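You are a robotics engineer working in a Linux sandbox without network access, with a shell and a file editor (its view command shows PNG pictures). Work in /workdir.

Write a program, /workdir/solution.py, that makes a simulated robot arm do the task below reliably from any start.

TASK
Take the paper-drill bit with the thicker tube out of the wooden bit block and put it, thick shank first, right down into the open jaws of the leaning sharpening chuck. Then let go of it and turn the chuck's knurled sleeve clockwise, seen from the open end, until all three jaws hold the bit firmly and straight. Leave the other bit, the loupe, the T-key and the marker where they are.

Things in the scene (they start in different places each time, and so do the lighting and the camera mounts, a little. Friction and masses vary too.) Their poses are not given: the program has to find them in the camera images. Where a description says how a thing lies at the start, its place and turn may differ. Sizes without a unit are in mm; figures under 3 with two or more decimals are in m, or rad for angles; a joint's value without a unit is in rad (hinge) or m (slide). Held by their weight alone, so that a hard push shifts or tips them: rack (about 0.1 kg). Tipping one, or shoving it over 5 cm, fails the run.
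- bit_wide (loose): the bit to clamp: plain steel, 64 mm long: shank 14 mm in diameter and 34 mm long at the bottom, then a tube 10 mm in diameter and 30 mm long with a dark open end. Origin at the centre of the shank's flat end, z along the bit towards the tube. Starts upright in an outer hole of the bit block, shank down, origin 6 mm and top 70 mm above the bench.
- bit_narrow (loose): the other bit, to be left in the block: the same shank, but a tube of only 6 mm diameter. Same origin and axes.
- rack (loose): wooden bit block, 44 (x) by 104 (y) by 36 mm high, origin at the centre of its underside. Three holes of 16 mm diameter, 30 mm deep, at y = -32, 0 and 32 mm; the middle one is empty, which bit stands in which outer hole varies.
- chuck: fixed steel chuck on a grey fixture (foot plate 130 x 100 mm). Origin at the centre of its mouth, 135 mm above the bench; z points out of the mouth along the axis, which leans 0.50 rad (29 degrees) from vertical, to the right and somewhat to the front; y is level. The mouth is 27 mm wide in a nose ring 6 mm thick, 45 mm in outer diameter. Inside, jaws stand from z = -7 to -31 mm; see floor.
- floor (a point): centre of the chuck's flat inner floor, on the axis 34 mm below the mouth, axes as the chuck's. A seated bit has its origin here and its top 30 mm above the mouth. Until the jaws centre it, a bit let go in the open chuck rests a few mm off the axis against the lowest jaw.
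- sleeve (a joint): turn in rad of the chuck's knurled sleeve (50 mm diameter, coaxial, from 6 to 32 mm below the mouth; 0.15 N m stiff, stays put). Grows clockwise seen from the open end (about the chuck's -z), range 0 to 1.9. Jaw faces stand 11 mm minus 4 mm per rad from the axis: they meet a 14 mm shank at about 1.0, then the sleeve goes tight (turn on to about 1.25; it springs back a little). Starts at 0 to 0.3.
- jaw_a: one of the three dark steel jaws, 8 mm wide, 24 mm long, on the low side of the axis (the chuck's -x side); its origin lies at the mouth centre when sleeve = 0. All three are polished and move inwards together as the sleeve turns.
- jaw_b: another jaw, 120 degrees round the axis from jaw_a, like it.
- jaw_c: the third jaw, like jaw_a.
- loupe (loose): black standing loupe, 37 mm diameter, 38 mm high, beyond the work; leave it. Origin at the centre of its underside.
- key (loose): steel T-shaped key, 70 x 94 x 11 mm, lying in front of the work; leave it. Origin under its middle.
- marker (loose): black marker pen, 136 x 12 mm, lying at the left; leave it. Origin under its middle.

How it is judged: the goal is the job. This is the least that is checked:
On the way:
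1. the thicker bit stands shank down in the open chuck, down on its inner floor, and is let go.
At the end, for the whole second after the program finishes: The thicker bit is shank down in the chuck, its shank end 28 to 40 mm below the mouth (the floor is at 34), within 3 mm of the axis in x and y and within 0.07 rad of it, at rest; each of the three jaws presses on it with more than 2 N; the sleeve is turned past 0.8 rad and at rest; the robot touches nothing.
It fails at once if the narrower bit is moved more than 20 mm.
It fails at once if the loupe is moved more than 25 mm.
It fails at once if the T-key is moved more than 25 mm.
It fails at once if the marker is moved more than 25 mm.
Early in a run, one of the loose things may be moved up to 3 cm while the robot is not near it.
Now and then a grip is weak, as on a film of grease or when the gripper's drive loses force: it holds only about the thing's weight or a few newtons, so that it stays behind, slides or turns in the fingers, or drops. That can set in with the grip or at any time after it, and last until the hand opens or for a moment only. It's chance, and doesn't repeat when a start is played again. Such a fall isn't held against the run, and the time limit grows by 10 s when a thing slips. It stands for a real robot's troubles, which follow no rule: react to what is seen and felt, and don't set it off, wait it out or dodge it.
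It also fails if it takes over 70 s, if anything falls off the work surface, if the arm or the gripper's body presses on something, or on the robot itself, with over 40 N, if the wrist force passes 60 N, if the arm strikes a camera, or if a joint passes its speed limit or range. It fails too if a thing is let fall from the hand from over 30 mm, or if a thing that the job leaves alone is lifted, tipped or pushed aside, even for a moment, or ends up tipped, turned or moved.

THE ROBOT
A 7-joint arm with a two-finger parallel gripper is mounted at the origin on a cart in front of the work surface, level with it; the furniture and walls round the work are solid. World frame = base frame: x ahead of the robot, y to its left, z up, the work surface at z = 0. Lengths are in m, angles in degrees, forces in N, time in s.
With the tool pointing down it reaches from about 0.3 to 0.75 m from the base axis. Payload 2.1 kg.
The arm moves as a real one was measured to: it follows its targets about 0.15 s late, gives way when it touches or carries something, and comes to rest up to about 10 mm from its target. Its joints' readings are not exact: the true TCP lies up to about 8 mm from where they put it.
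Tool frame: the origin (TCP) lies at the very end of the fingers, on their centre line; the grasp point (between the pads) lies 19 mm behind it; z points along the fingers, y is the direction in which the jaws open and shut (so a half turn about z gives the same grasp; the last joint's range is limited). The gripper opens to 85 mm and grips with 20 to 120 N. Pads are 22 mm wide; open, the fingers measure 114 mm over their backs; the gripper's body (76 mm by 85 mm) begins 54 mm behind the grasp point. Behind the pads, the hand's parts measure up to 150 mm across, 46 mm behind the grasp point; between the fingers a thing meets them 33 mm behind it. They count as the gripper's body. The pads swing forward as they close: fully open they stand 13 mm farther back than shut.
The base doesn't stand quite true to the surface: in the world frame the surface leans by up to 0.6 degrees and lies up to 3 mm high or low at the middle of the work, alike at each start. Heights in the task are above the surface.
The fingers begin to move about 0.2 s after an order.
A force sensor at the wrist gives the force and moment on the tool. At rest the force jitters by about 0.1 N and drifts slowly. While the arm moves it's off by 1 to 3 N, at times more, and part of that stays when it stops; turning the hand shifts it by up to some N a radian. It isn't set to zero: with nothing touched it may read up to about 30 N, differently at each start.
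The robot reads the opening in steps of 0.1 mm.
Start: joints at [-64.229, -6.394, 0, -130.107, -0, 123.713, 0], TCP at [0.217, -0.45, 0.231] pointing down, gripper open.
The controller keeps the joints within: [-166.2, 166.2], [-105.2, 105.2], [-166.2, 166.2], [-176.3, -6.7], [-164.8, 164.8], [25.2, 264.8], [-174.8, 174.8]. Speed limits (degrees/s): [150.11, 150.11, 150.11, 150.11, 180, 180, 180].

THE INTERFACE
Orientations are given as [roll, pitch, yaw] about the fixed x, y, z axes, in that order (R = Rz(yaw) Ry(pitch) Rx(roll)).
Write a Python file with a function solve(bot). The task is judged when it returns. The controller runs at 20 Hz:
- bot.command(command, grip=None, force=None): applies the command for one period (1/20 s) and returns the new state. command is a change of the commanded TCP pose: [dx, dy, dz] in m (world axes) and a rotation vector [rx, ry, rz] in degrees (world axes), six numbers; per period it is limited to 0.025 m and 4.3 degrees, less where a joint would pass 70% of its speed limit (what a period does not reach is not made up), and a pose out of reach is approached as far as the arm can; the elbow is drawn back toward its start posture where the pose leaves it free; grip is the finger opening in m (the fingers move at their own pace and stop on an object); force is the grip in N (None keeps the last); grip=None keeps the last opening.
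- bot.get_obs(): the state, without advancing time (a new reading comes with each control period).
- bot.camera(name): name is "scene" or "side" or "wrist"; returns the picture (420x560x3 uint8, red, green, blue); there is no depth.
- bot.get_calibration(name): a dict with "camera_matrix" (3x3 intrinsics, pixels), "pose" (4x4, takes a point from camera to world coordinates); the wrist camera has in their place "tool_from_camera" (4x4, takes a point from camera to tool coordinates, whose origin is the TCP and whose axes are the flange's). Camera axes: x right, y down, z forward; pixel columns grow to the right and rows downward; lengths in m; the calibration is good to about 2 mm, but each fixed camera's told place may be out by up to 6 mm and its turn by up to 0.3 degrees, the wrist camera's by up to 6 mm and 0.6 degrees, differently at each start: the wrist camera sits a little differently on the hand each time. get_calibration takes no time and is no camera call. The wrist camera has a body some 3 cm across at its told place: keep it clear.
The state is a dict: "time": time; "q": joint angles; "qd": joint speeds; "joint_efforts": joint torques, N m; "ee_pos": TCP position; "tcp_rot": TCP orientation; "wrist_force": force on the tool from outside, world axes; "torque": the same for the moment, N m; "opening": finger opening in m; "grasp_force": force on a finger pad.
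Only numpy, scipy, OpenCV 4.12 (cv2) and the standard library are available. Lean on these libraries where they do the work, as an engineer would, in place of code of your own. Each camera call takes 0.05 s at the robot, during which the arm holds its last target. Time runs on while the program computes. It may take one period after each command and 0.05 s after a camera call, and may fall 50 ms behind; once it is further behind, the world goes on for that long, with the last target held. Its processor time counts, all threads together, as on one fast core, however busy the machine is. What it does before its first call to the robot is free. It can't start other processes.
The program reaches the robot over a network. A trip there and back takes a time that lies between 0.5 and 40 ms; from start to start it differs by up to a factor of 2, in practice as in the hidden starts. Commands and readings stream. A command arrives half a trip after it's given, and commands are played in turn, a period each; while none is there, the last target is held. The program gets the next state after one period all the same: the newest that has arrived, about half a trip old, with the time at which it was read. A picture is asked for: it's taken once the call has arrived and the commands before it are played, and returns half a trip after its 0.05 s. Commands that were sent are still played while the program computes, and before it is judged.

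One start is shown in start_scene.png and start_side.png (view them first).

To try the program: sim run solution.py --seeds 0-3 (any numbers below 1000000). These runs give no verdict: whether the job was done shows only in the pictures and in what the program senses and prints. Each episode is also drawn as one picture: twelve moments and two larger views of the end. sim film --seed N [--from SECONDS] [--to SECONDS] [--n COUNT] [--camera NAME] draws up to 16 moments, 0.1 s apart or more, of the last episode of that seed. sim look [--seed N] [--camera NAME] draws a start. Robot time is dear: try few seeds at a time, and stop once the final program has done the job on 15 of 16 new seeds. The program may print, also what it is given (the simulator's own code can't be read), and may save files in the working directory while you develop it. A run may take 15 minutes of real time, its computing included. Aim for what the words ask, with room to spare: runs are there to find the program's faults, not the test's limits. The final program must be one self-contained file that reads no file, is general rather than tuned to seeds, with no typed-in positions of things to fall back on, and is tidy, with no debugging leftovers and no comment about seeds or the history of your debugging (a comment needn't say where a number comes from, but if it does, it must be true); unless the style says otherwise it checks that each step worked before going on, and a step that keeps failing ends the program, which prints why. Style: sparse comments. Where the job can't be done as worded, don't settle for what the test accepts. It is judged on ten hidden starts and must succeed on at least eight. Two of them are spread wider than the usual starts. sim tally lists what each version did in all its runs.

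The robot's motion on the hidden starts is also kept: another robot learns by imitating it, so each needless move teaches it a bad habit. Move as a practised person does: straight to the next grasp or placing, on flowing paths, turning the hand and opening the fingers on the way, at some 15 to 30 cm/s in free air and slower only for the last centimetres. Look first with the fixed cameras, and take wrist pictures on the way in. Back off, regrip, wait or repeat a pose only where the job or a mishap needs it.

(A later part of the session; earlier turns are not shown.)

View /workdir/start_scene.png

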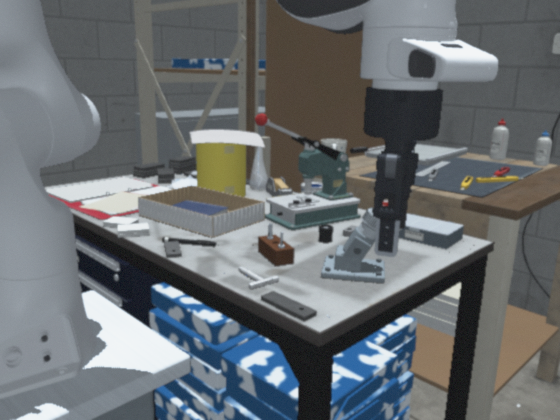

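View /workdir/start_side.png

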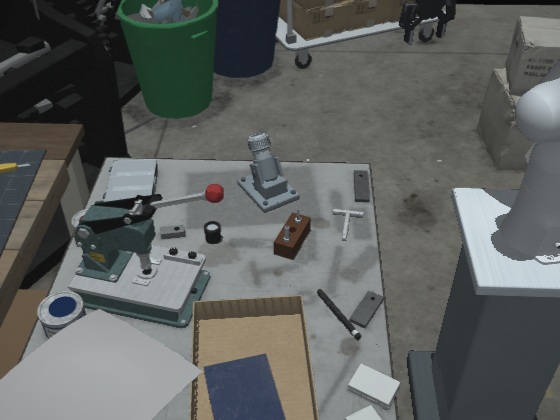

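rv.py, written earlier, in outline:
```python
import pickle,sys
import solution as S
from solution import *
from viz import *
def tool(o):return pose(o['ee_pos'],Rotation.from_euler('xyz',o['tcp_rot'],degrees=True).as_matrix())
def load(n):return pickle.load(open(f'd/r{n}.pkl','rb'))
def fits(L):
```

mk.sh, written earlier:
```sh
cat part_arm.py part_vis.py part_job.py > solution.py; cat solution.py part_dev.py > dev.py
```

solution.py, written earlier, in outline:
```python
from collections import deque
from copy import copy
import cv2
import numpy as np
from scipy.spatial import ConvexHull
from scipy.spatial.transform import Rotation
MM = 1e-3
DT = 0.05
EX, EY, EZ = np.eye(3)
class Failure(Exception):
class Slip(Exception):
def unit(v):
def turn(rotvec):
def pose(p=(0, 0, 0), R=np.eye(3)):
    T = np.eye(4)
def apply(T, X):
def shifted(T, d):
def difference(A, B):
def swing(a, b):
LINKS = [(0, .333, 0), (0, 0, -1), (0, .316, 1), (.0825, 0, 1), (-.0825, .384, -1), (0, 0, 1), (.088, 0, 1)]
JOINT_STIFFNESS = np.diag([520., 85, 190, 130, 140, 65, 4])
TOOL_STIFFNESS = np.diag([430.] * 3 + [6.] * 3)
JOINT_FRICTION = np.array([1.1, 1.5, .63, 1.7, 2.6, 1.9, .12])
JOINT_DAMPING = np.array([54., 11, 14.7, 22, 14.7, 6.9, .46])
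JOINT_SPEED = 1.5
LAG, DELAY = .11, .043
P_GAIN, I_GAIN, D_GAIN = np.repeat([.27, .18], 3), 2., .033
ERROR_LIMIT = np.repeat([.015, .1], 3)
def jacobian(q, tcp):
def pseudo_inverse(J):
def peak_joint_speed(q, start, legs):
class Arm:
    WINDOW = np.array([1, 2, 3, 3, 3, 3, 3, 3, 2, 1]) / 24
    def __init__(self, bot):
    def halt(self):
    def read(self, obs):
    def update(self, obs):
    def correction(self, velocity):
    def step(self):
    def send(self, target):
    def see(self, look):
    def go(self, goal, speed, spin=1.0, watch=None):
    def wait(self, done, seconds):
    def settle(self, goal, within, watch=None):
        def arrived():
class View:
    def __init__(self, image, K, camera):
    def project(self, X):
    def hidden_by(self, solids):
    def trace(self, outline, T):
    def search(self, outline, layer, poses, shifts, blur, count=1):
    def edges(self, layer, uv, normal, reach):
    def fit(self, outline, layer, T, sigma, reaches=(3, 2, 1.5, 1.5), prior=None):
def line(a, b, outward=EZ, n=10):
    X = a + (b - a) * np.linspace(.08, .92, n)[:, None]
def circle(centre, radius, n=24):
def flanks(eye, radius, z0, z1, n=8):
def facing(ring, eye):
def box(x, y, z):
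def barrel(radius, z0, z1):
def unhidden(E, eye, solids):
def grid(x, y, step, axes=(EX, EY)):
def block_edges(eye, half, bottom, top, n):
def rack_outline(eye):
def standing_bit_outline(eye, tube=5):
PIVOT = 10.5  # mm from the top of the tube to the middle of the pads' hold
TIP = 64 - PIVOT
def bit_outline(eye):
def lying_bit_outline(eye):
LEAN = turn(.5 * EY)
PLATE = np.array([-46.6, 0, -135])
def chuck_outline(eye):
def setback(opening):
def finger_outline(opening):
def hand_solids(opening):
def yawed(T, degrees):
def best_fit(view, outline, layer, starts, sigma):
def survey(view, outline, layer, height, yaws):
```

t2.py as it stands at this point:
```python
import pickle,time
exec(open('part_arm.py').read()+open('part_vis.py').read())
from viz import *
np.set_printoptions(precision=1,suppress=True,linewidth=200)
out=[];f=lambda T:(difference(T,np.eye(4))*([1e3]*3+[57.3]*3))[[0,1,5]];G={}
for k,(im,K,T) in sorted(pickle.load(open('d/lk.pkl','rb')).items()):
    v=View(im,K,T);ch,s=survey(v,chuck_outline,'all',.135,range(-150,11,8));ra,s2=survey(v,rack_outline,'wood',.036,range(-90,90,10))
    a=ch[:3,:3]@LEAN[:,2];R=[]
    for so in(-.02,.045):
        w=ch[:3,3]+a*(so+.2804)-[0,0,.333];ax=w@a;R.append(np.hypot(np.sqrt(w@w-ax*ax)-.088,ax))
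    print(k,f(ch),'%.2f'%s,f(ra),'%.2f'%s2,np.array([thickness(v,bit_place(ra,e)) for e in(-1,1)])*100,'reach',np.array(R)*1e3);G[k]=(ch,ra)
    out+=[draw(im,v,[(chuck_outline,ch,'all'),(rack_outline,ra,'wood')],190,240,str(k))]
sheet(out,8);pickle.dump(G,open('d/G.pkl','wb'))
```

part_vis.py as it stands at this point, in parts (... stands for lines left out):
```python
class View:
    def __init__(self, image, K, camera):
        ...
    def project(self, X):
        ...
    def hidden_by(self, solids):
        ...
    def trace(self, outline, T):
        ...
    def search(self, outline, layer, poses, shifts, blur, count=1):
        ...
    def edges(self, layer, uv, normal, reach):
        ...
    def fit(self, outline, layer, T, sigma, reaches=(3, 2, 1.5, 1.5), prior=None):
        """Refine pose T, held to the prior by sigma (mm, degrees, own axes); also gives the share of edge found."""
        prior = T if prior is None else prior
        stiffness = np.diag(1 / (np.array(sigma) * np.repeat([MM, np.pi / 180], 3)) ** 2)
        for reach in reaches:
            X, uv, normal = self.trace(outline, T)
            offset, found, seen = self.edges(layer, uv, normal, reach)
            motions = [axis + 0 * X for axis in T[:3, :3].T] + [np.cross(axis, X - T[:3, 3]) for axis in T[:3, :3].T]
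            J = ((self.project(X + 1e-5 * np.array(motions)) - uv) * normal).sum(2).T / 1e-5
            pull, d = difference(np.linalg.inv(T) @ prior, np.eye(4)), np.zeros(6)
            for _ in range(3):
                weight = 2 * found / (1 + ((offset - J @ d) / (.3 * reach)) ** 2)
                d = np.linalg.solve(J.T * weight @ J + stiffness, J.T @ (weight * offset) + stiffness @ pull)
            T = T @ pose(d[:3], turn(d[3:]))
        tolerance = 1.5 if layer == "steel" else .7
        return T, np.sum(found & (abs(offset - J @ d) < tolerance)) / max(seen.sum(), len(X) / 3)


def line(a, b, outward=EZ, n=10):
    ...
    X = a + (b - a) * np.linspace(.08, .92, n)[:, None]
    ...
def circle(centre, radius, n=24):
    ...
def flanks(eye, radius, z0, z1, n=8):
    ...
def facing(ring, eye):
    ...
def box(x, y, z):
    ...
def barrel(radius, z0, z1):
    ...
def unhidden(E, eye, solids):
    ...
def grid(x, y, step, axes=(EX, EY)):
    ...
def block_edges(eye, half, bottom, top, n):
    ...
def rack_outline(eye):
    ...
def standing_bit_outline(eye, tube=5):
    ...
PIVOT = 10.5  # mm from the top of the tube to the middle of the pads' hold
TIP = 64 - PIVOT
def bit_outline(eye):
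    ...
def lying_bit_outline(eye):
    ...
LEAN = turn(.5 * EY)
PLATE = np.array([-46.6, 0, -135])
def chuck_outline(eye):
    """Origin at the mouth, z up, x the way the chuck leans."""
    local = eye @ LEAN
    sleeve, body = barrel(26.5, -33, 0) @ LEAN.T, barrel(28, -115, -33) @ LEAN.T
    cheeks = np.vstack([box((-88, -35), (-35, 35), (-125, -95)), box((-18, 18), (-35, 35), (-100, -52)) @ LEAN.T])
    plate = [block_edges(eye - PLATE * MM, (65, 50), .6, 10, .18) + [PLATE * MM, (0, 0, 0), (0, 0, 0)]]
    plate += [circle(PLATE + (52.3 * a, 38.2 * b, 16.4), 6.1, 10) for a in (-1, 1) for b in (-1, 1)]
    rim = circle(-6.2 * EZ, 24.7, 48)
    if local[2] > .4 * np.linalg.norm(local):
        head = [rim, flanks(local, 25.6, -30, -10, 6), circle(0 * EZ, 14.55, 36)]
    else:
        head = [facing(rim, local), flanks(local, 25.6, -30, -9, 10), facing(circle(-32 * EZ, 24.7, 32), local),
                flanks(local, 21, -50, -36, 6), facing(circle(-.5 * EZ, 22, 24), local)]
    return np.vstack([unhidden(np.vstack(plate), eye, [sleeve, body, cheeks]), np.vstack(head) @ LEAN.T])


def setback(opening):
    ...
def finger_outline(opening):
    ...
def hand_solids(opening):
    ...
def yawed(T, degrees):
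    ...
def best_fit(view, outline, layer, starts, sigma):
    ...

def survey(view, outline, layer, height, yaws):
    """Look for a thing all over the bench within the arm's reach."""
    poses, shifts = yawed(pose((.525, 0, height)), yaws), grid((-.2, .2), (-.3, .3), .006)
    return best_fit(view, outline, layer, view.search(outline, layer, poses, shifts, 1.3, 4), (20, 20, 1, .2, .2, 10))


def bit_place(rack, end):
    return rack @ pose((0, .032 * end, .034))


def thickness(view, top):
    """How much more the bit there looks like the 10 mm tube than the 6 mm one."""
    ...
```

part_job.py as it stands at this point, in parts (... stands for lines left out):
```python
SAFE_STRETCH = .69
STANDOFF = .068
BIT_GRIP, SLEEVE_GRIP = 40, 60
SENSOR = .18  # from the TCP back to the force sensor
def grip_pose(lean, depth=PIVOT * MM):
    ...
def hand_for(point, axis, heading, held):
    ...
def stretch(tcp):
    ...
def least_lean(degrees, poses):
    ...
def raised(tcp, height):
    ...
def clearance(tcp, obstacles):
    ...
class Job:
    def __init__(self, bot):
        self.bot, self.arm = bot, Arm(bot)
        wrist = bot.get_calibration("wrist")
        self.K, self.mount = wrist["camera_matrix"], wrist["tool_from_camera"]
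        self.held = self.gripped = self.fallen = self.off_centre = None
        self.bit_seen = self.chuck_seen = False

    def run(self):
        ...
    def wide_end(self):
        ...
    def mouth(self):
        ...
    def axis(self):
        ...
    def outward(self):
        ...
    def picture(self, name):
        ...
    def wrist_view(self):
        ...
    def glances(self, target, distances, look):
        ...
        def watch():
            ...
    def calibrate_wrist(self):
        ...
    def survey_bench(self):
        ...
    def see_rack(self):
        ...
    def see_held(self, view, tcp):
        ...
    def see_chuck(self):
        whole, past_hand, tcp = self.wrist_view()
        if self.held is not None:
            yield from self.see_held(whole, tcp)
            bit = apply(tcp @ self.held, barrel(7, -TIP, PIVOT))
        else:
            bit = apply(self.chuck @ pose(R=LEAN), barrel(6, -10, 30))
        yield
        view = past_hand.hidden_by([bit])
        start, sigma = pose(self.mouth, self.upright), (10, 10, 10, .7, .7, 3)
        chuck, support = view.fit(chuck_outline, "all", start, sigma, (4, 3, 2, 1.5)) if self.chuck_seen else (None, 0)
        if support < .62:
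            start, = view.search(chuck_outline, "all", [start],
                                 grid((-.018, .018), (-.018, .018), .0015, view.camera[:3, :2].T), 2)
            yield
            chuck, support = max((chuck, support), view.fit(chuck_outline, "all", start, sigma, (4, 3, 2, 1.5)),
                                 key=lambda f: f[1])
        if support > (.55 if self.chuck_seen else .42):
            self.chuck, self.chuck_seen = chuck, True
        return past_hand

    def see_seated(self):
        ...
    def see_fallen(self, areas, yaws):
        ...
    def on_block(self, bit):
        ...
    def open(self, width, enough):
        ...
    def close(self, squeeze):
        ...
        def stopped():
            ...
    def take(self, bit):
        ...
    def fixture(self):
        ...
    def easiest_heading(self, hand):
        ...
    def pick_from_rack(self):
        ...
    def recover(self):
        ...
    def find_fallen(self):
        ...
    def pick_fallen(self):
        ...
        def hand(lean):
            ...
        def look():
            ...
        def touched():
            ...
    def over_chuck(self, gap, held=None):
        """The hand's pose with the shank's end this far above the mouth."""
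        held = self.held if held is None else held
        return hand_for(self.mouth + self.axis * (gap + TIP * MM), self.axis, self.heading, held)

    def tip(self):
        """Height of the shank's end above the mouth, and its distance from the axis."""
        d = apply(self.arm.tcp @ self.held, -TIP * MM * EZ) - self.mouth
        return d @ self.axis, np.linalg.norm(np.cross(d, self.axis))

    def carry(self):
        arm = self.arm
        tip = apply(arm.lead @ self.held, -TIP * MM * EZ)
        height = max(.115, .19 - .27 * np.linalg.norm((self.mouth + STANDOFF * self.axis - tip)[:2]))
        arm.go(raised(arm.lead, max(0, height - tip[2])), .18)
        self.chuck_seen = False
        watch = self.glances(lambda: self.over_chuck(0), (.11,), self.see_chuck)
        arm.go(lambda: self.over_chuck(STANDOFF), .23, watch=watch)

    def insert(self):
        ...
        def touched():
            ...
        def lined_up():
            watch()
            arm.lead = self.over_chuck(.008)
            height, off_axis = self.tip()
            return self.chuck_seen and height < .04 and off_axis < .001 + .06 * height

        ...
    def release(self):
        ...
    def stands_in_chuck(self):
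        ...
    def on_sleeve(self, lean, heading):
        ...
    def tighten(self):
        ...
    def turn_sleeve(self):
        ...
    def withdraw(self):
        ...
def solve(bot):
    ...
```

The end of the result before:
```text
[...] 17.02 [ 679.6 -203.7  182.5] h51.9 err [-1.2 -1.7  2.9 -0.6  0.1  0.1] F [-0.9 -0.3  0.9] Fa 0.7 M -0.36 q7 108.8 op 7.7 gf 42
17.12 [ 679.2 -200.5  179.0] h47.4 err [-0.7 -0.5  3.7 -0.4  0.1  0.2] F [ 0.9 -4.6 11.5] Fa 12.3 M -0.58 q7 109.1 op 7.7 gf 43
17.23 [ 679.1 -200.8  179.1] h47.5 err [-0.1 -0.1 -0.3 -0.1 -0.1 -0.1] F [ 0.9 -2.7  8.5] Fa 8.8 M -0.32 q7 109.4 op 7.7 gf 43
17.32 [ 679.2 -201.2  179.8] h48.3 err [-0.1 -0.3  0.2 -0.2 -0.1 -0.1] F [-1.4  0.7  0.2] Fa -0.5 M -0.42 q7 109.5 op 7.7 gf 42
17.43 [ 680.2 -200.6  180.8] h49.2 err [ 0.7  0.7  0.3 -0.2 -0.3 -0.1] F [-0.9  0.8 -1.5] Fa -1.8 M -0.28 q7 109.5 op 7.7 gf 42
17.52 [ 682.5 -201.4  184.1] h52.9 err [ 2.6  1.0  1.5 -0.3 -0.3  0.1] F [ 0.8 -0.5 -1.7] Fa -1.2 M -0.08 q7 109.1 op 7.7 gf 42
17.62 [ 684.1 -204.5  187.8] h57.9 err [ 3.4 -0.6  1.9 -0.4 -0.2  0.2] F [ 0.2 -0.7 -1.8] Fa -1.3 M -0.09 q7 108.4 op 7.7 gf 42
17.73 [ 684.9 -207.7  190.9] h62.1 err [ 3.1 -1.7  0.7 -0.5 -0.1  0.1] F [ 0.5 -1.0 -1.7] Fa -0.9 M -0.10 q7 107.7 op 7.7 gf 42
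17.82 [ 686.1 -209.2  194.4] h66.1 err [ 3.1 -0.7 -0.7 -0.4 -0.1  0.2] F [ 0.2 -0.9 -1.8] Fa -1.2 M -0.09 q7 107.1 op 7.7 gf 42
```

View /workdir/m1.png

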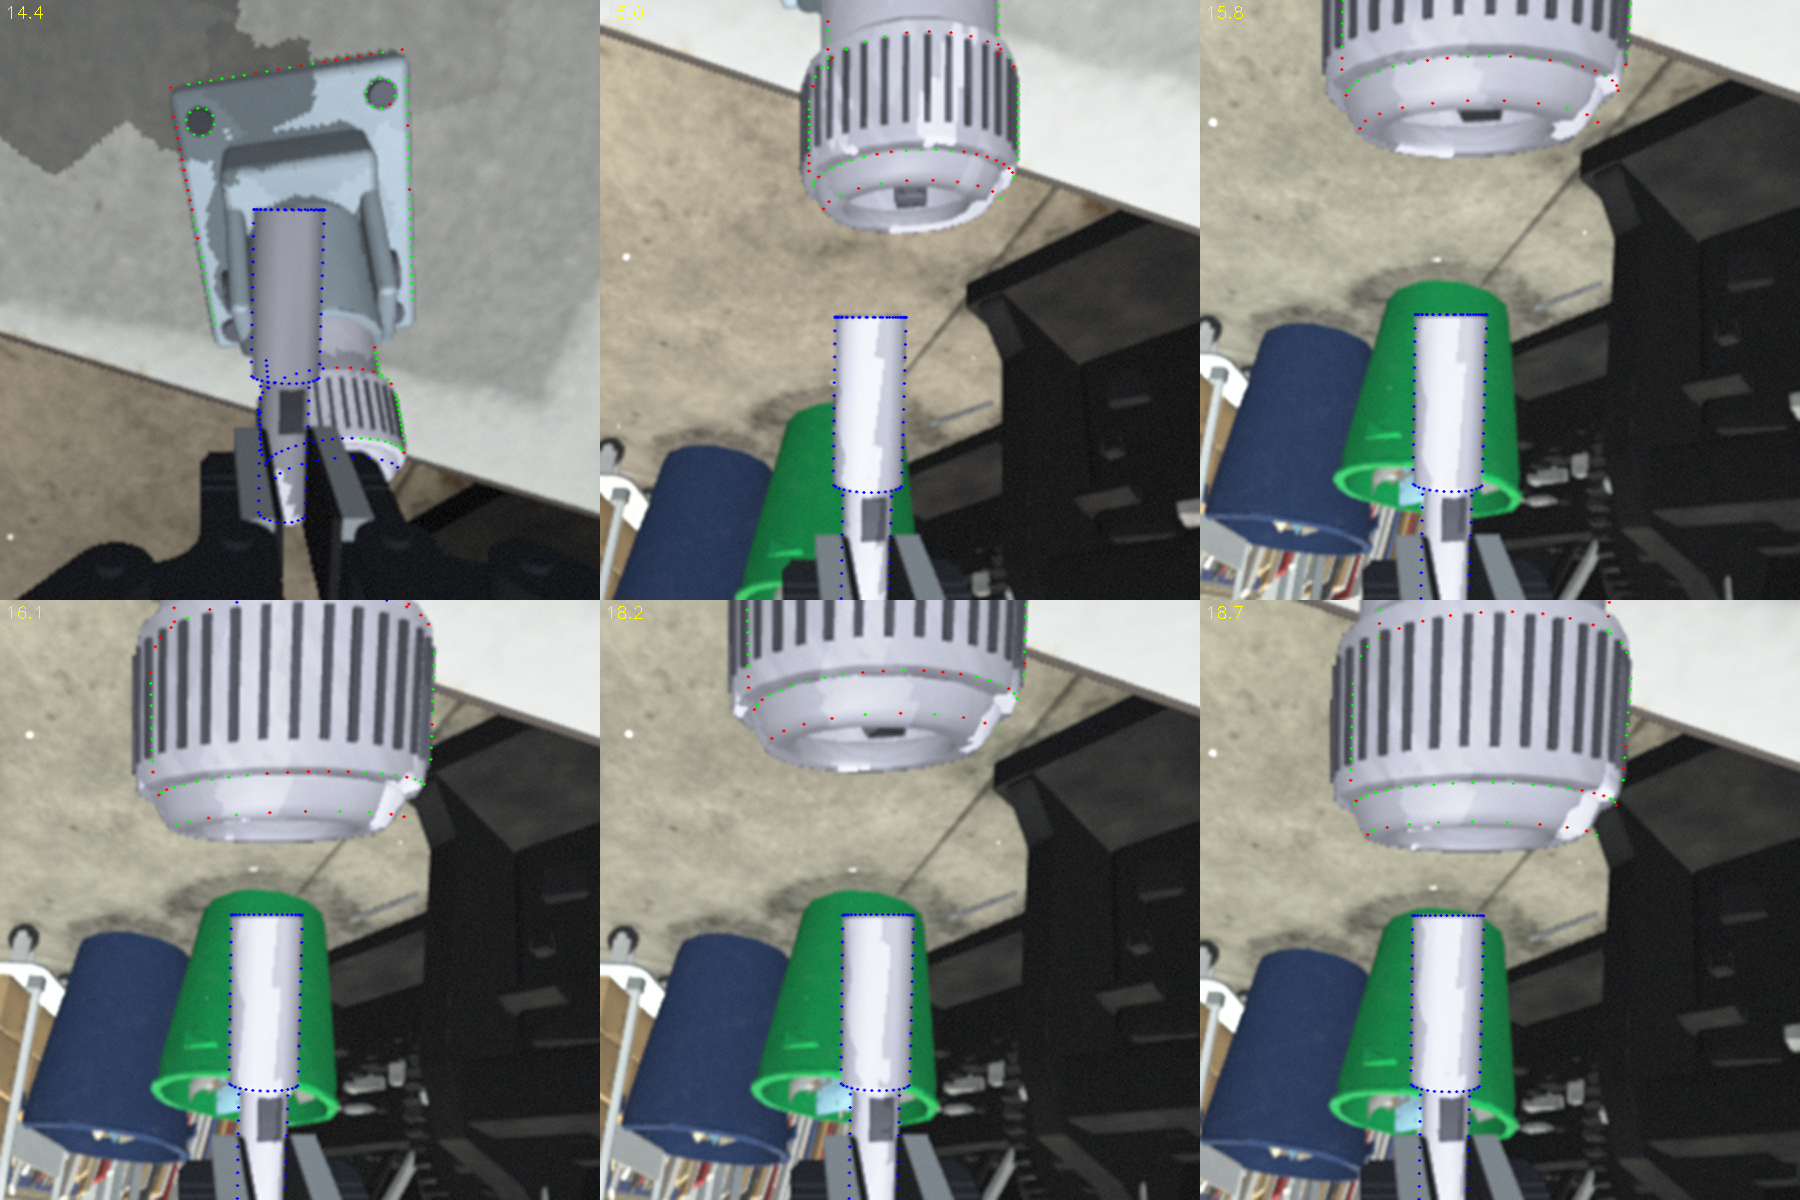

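```bash
cd /workdir && cat > t19.py <<'E'
from rv import *
L=load('656712')
def side(eye,rn=float(sys.argv[1]),rs=float(sys.argv[2])):
    local=eye@LEAN
    rim = circle(-6.2 * EZ, 24.7, 48)
    nose=circle(0*EZ,rn,40)
    far=nose[((local - nose[:, 0]) * nose[:, 2]).sum(1) < 0]
    head=[facing(rim, local), flanks(local, rs, -28, -11, 8),flanks(local,21,-50,-36,6),far,flanks(local,25,-9,-7,4),flanks(local,25,-31,-29,3)]
    return np.vstack(head)@LEAN.T
out=[]
for i in sorted({F[0] for F in L['fits'] if F[1]=='chuck_outline'})[2:]:
    F=max([F for F in L['fits'] if F[0]==i and F[1]=='chuck_outline'],key=lambda F:F[-1])
    v=View(L['pics'][i][1],F[3],F[4]);v.clear=F[5];ray=unit(F[7][:3,3]-F[4][:3,3]);R=[]
    for d in(-.012,-.008,-.004,0,.004):
        st,=v.search(side,'all',[pose(F[7][:3,3]+d*ray,L['job']['upright'])],grid((-.004,.004),(-.004,.004),.0005,F[4][:3,:2].T),1)
        R.append(v.fit(side,'all',st,(10,10,10,.5,.5,1.5),(3,2,1.5)))
    print(' '.join('%s %.2f'%(T[:3,3]*1e3,s) for T,s in R))
    out.append(draw(L['pics'][i][1],v,[(side,max(R,key=lambda r:r[1])[0],'all')],200,600))
sheet(out[:6],3)
E
python3 t19.py 20 25.6
```

View /workdir/m1.png

```text
[ 666.5 -173.6  142.0] 0.75 [ 666.5 -173.6  142.0] 0.74 [ 666.5 -173.6  142.0] 0.74 [ 670.2 -178.4  136.6] 0.60 [ 670.4 -178.8  136.3] 0.62
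[ 666.3 -172.5  142.4] 0.75 [ 666.3 -172.5  142.3] 0.75 [ 668.7 -176.2  139.4] 0.55 [ 670.6 -179.0  135.3] 0.54 [ 671.9 -181.3  132.5] 0.52
[ 666.0 -171.7  142.9] 0.80 [ 666.0 -171.7  142.9] 0.80 [ 667.8 -174.5  141.0] 0.64 [ 670.2 -178.8  137.7] 0.59 [ 668.6 -182.6  135.6] 0.60
[ 666.1 -172.3  142.0] 0.77 [ 666.2 -172.3  142.0] 0.79 [ 669.0 -176.5  138.2] 0.59 [ 669.5 -177.7  137.1] 0.39 [ 667.3 -182.5  133.9] 0.63
[ 665.9 -171.7  142.7] 0.86 [ 665.9 -171.7  142.6] 0.84 [ 669.2 -176.1  139.2] 0.60 [ 670.6 -179.1  136.8] 0.54 [ 668.9 -182.0  135.5] 0.61
[ 666.0 -171.9  142.4] 0.73 [ 666.2 -172.1  142.0] 0.71 [ 667.1 -173.9  140.2] 0.63 [ 669.7 -177.8  136.8] 0.43 [ 667.2 -182.3  134.0] 0.62
[ 664.3 -168.9  145.0] 0.55 [ 665.9 -171.6  142.5] 0.84 [ 666.2 -173.4  141.3] 0.61 [ 669.3 -176.4  138.9] 0.63 [ 671.1 -182.1  134.7] 0.49
```

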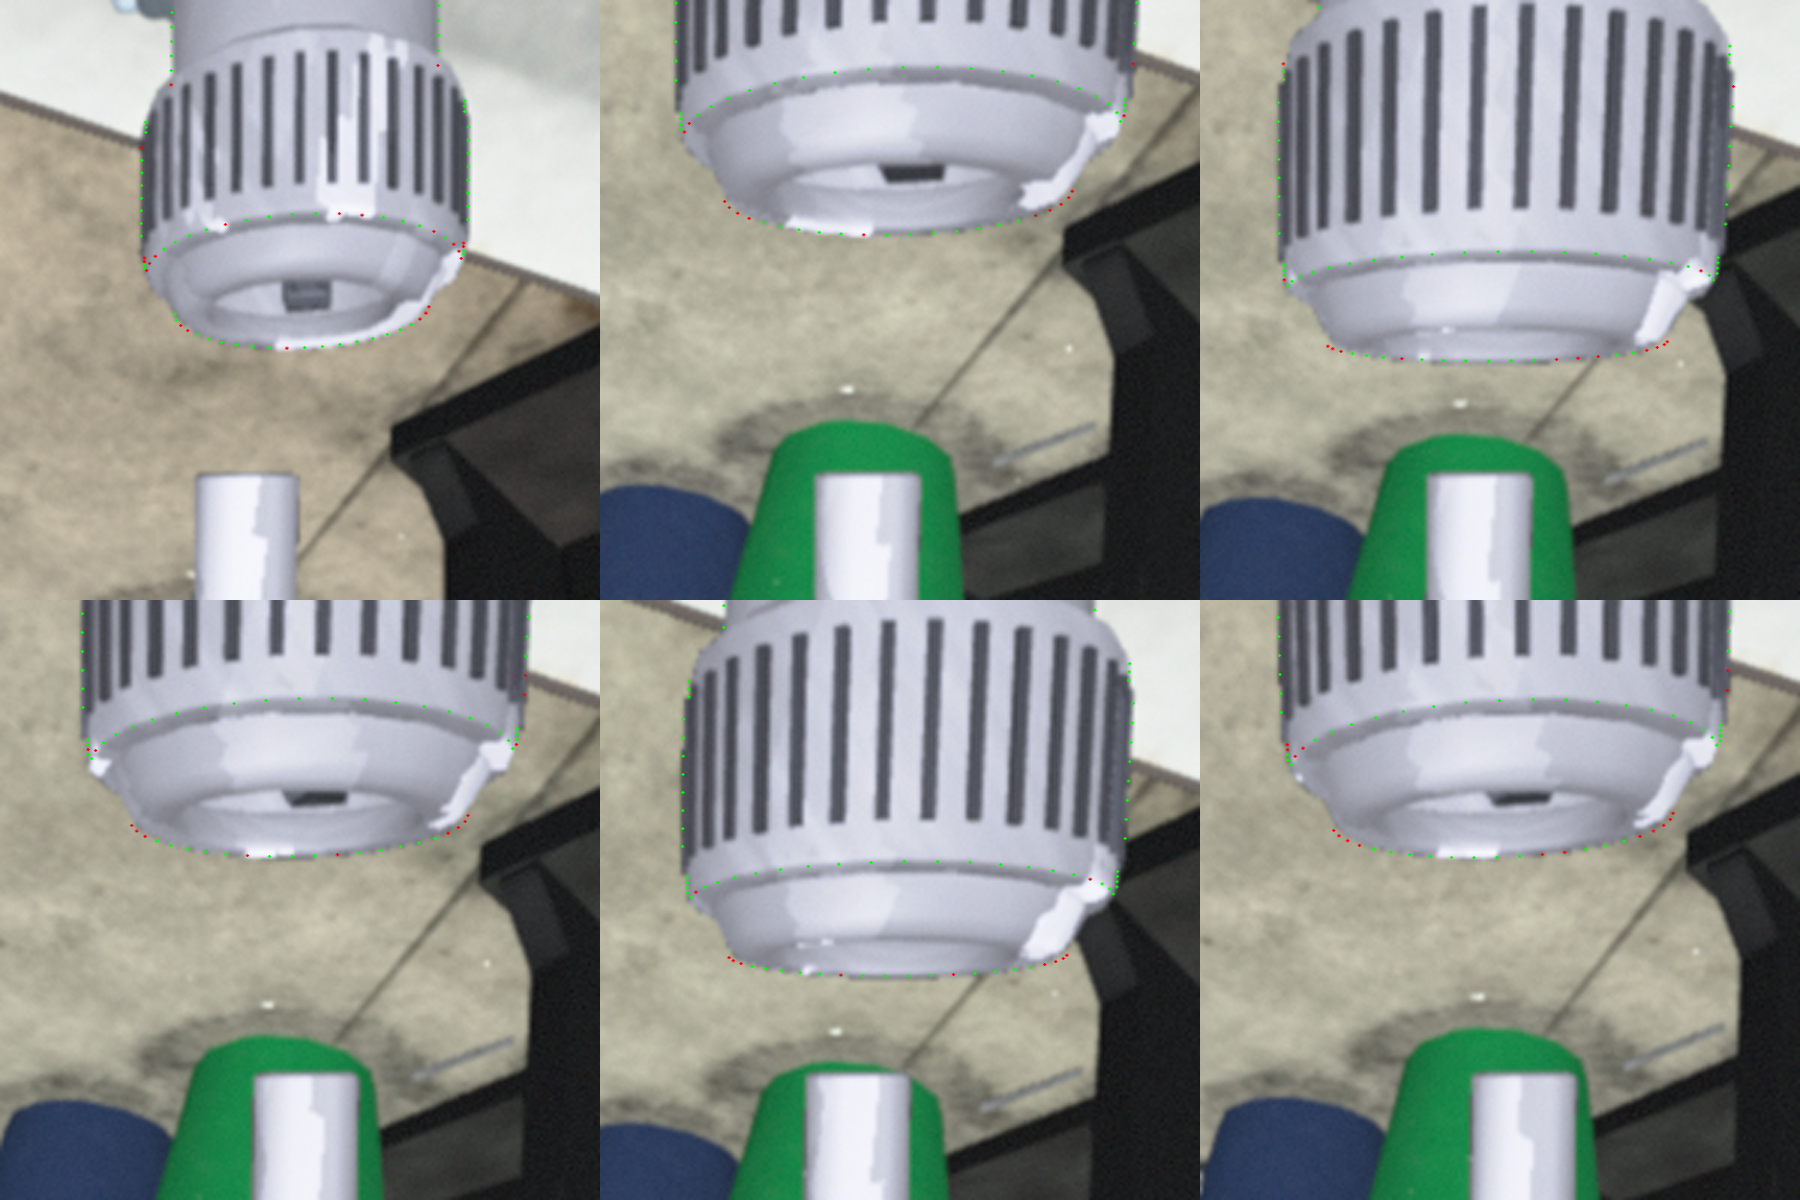

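```bash
cd /workdir && cp d/G.pkl d/G0.pkl && python3 - <<'E'
s=open('part_vis.py').read()
def R(a,b):
    global s
    assert s.count(a)==1,a
    s=s.replace(a,b)
R('''        head = [facing(rim, local), flanks(local, 25.6, -30, -9, 10), facing(circle(-32 * EZ, 24.7, 32), local),
                flanks(local, 21, -50, -36, 6), facing(circle(-.5 * EZ, 22, 24), local)]
''','''        head = [facing(rim, local), facing(circle(0 * EZ, 19.3, 32), -local), flanks(local, 25, -9, -7, 3),
                flanks(local, 25.6, -28, -11, 8), flanks(local, 25, -31, -29, 2), flanks(local, 21, -50, -36, 6)]
''')
open('part_vis.py','w').write(s)
s=open('part_job.py').read()
R('''        if support > (.55 if self.chuck_seen else .42):
''','''        ray = unit(chuck[:3, 3] - view.camera[:3, 3])
        if ray @ self.axis > -.4:  # from the side, a groove of the sleeve can pass for its edge
            for start in [pose(chuck[:3, 3] + depth * ray, self.upright) for depth in (-.014, -.009, -.004, .004)]:
                yield
                start, = view.search(chuck_outline, "all", [start],
                                     grid((-.004, .004), (-.004, .004), .0005, view.camera[:3, :2].T), 1)
                chuck, support = max((chuck, support), view.fit(chuck_outline, "all", start, sigma, (3, 2, 1.5)),
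                                     key=lambda f: f[1])
        if support > (.55 if self.chuck_seen else .42):
''')
R("self.axis, self.heading, held)\n\n    def tip","self.axis, self.heading, held @ pose(self.nudge * EX))\n\n    def tip")
R("d = apply(self.arm.tcp @ self.held, -TIP * MM * EZ) - self.mouth","d = apply(self.arm.tcp @ self.held, self.nudge * EX - TIP * MM * EZ) - self.mouth")
R("        return hand_for(self.mouth + self.axis * (gap + TIP * MM), self.axis, self.heading, held @ pose(self.nudge * EX))","        pivot = self.mouth + self.axis * (gap + TIP * MM)\n        return hand_for(pivot, self.axis, self.heading, held @ pose(self.nudge * EX))")
R("        for _ in range(3):\n            forces, watch = [], self.glances(at(0), (.06","        for nudge in (0, 0, .003, -.003):  # the camera is least sure of fore and aft\n            self.nudge = nudge\n            forces, watch = [], self.glances(at(0), (.06")
R("        self.bit_seen = self.chuck_seen = False\n","        self.bit_seen = self.chuck_seen = False\n        self.nudge = 0\n")
R("        self.chuck_seen = False\n        watch = self.glances(lambda: self.over_chuck(0), (.11,)","        self.chuck_seen, self.nudge = False, 0\n        watch = self.glances(lambda: self.over_chuck(0), (.11,)")
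R("            return self.chuck_seen and height < .04 and off_axis","            return self.chuck_seen and not arm.look and height < .04 and off_axis")
open('part_job.py','w').write(s)
E
sh mk.sh; sed -i 's/range(-150,11,8)/range(-126,0,8)/' t2.py; python3 t2.py | awk '{print}' | cut -c1-120 > t2.out; python3 - <<'E'
import pickle,numpy as np
from solution import *
a,b=[pickle.load(open(f'/workdir/d/{n}.pkl','rb')) for n in('G0','G')]
D=np.array([np.r_[difference(a[k][0],b[k][0]),difference(a[k][1],b[k][1])[:3]] for k in a]);print(abs(D).max(0).round(4))
E
grep -o '\] 0\.[0-9]* \[' t2.out | sort | uniq -c | head -8; (cat dev.py; echo "WHEN=0.7"; cat f_drop3.py) > test_d.py; sim run test_d.py --seeds 6; python3 rv.py 656712 | tail -n +11
```

```text
[0.0041 0.0138 0.0012 0.0026 0.0018 0.1489 0.     0.     0.    ]
      1 ] 0.56 [
      1 ] 0.57 [
      1 ] 0.59 [
      1 ] 0.63 [
      2 ] 0.64 [
      1 ] 0.65 [
      1 ] 0.67 [
      3 ] 0.68 [
seed 6: ran (28.22 s, 1.23 s of it while the program computed)
  peaks (forces smoothed over 0.04 s; joint_speed as a share of its limit): {'wrist_N': 8.76, 'joint_speed': 0.5}
  printed:
    Recovering: the bit slipped out of the fingers
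    tip -34.3 1.1
    turned 1.21 True
    Done: the bit is clamped.
    off 0.0007841704352095356 log 656712 pick_from_rack@0.2 close@5.1 carry@6.3 pick_fallen@7.5 find_fallen@7.5 close@12.8 carry@14.5 insert@15.6 release@18.9 tighten@21.8 close@23.0 turn_sleeve@23.4 withdraw@25.8
seed 6 drawn, picture: /workdir/pics/film_23_6.png
1 run
4.51 standing_bit_outline   [547.8  84.0  74.8  -0.1  -0.4 -39.2] 0.64
8.41 lying_bit_outline      [589.2 -55.0  11.8  56.2  76.8 -56.2] 1.00
10.85 lying_bit_outline      [587.6 -55.0  11.8  55.6  75.9 -56.6] 1.00
11.20 lying_bit_outline      [587.5 -54.1  11.9  55.6  75.6 -56.8] 0.96
11.76 lying_bit_outline      [587.5 -53.3  12.0  54.9  74.7 -57.2] 0.96
15.21 bit_outline            [ -0.2   0.0  -0.7   0.3 -81.5   0.5] 0.59
15.21 chuck_outline          [ 667.3 -178.7  135.7    0.5    0.9  -62.8] 0.81
15.71 bit_outline            [ -0.4  -0.0  -1.1   0.0 -81.5   0.2] 0.70
15.71 chuck_outline          [ 666.5 -173.5  142.5   -0.2   -0.6  -64.2] 0.81
16.42 bit_outline            [ -1.0   0.0  -2.1   0.1 -81.5   0.3] 0.67
16.42 chuck_outline          [ 666.5 -172.1  142.6   -0.3   -0.6  -63.5] 0.73
16.82 bit_outline            [ -1.0   0.1  -2.2   0.1 -81.2   0.3] 0.65
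16.82 chuck_outline          [ 666.0 -171.5  143.3   -0.3   -0.6  -63.5] 0.86
21.57 chuck_outline          [ 664.3 -170.8  139.6   -0.5   -0.1  -62.9] 0.75
21.57 standing_bit_outline   [ 675.5 -186.1  164.5   15.7   27.5  -61.4] 0.74
26.73 chuck_outline          [ 660.9 -173.8  139.2   -0.8   -0.4  -63.4] 0.78
26.73 standing_bit_outline   [ 667.9 -186.1  164.5   14.5   25.5  -62.0] 0.71
```

```bash
cd /workdir && cat > t20.py <<'E'
from rv import *
a,b=[pickle.load(open(f'/workdir/d/{n}.pkl','rb')) for n in('G0','G')];K_=pickle.load(open('d/lk.pkl','rb'));out=[]
for k in a:
    d=difference(a[k][0],b[k][0])*([1e3]*3+[57.3]*3)
    if abs(d).max()>1.5:
        print(k,d);im,K,T=K_[k];v=View(im,K,T)
        out+=[draw(im,v,[(chuck_outline,X,'all')],130,400,'%d %.2f'%(k,v.fit(chuck_outline,'all',X,(1,1,1,.1,.1,.1),(1.5,))[1])) for X in(a[k][0],b[k][0])]
sheet(out[:16],4)
E
python3 t20.py
```

View /workdir/m1.png

```text
2 [ 2.1 -2.4  0.9  0.1  0.1  2.0]
5 [-0.2  1.6  0.9  0.1  0.1  0.1]
6 [-0.7  1.6  1.1  0.1 -0.0 -0.1]
8 [0.1 1.7 0.7 0.1 0.1 0.3]
10 [-0.5  1.6  0.5  0.0  0.0 -0.2]
11 [-2.0  0.1 -0.1 -0.1 -0.0 -1.2]
13 [-0.3  1.7  0.7  0.1  0.0  0.1]
15 [0.1 1.6 0.8 0.0 0.0 0.1]
17 [-0.3  1.7  1.0  0.1  0.0  0.1]
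22 [ 0.0  1.6  0.6  0.0 -0.0  0.2]
25 [ 0.7 -2.3  0.4  0.1 -0.0 -1.0]
26 [-0.4  1.5  0.4  0.0  0.0  0.0]
27 [-0.4  1.7  0.3 -0.0  0.0  0.1]
30 [-0.2  2.1 -0.0 -0.1  0.1  0.0]
33 [ 1.6 -6.3 -0.4 -0.1 -0.1  1.9]
37 [-4.1 -0.3  0.1 -0.1  0.0 -2.1]
42 [-0.5  1.6  1.0  0.1  0.0  0.1]
43 [-0.4  1.7  0.8  0.1  0.0 -0.4]
44 [-1.5  0.5  0.3  0.0 -0.1 -0.8]
45 [  2.9 -13.8  -0.7  -0.0  -0.0  -8.5]
47 [0.1 1.5 0.9 0.1 0.0 0.0]
50 [-1.6  0.7  0.7  0.1 -0.1 -0.7]
52 [ 0.5 -7.7 -0.4  0.1 -0.0 -4.3]
56 [-2.4 -0.3  0.3  0.0  0.0 -1.5]
57 [-0.0  1.6  1.0  0.1  0.1  0.3]
58 [-0.2  1.7  0.5  0.0 -0.0  0.0]
```

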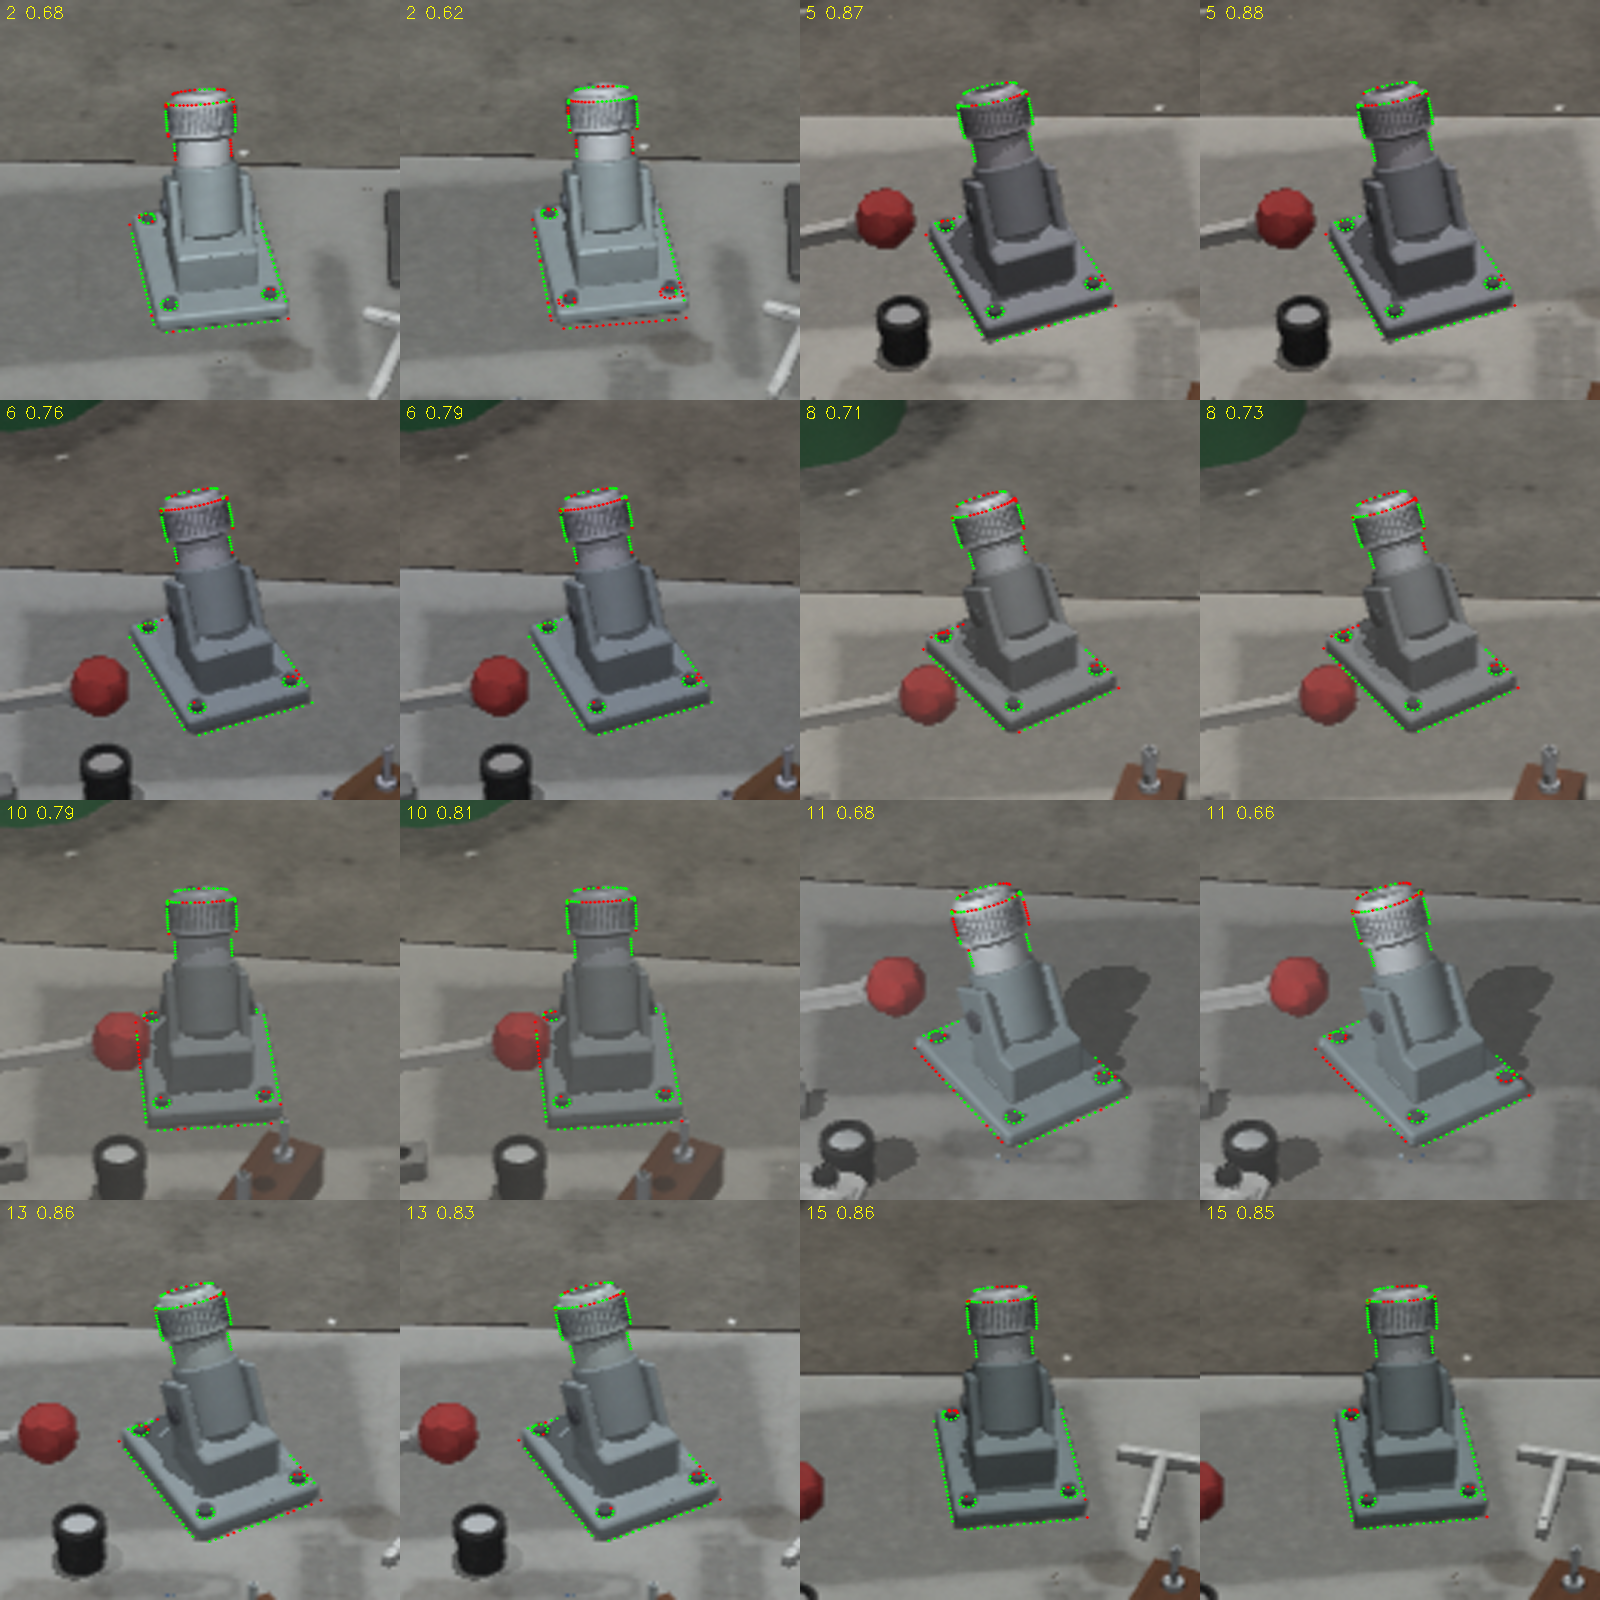

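```bash
cd /workdir && python3 - <<'E'
s=open('part_vis.py').read()
i=s.index('    poses, shifts = yawed(pose((.525');j=s.index('def bit_place')
s=s[:i]+'''    sigma = (20, 20, 1, .2, .2, 10)
    poses, shifts = yawed(pose((.525, 0, height)), yaws), grid((-.2, .2), (-.3, .3), .006)
    rough = best_fit(view, outline, layer, view.search(outline, layer, poses, shifts, 1.3, 3), sigma)
    poses, shifts = yawed(rough[0], range(-10, 11, 2)), grid((-.016, .016), (-.02, .02), .0015)
    fine = best_fit(view, outline, layer, view.search(outline, layer, poses, shifts, .8, 2), sigma)
    return max(rough, fine, key=lambda f: f[1])


'''+s[j:]
open('part_vis.py','w').write(s)
E
sh mk.sh; python3 t2.py > t2.out; grep -o '\] 0\.[0-9]* \[' t2.out | sort | uniq -c | head -6; sed -i 's/abs(d).max()>1.5/abs(d).max()>2.3 or k in(45,52)/' t20.py; python3 t20.py
```

View /workdir/m1.png

```text
      1 ] 0.57 [
      1 ] 0.58 [
      1 ] 0.63 [
      1 ] 0.65 [
      1 ] 0.66 [
      2 ] 0.67 [
5 [-0.1  2.4  1.5  0.1  0.1  0.2]
6 [-0.8  2.4  1.9  0.2 -0.1 -0.0]
33 [ 1.7 -7.0 -0.7 -0.1 -0.2  2.0]
37 [-4.1  0.1  0.4 -0.1  0.0 -2.1]
45 [ 3.0 -8.7 -0.5 -0.0 -0.0  1.5]
52 [ 0.5 -7.7 -0.4  0.1 -0.0 -4.3]
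56 [-2.7 -0.1  0.5  0.0 -0.0 -1.7]
```

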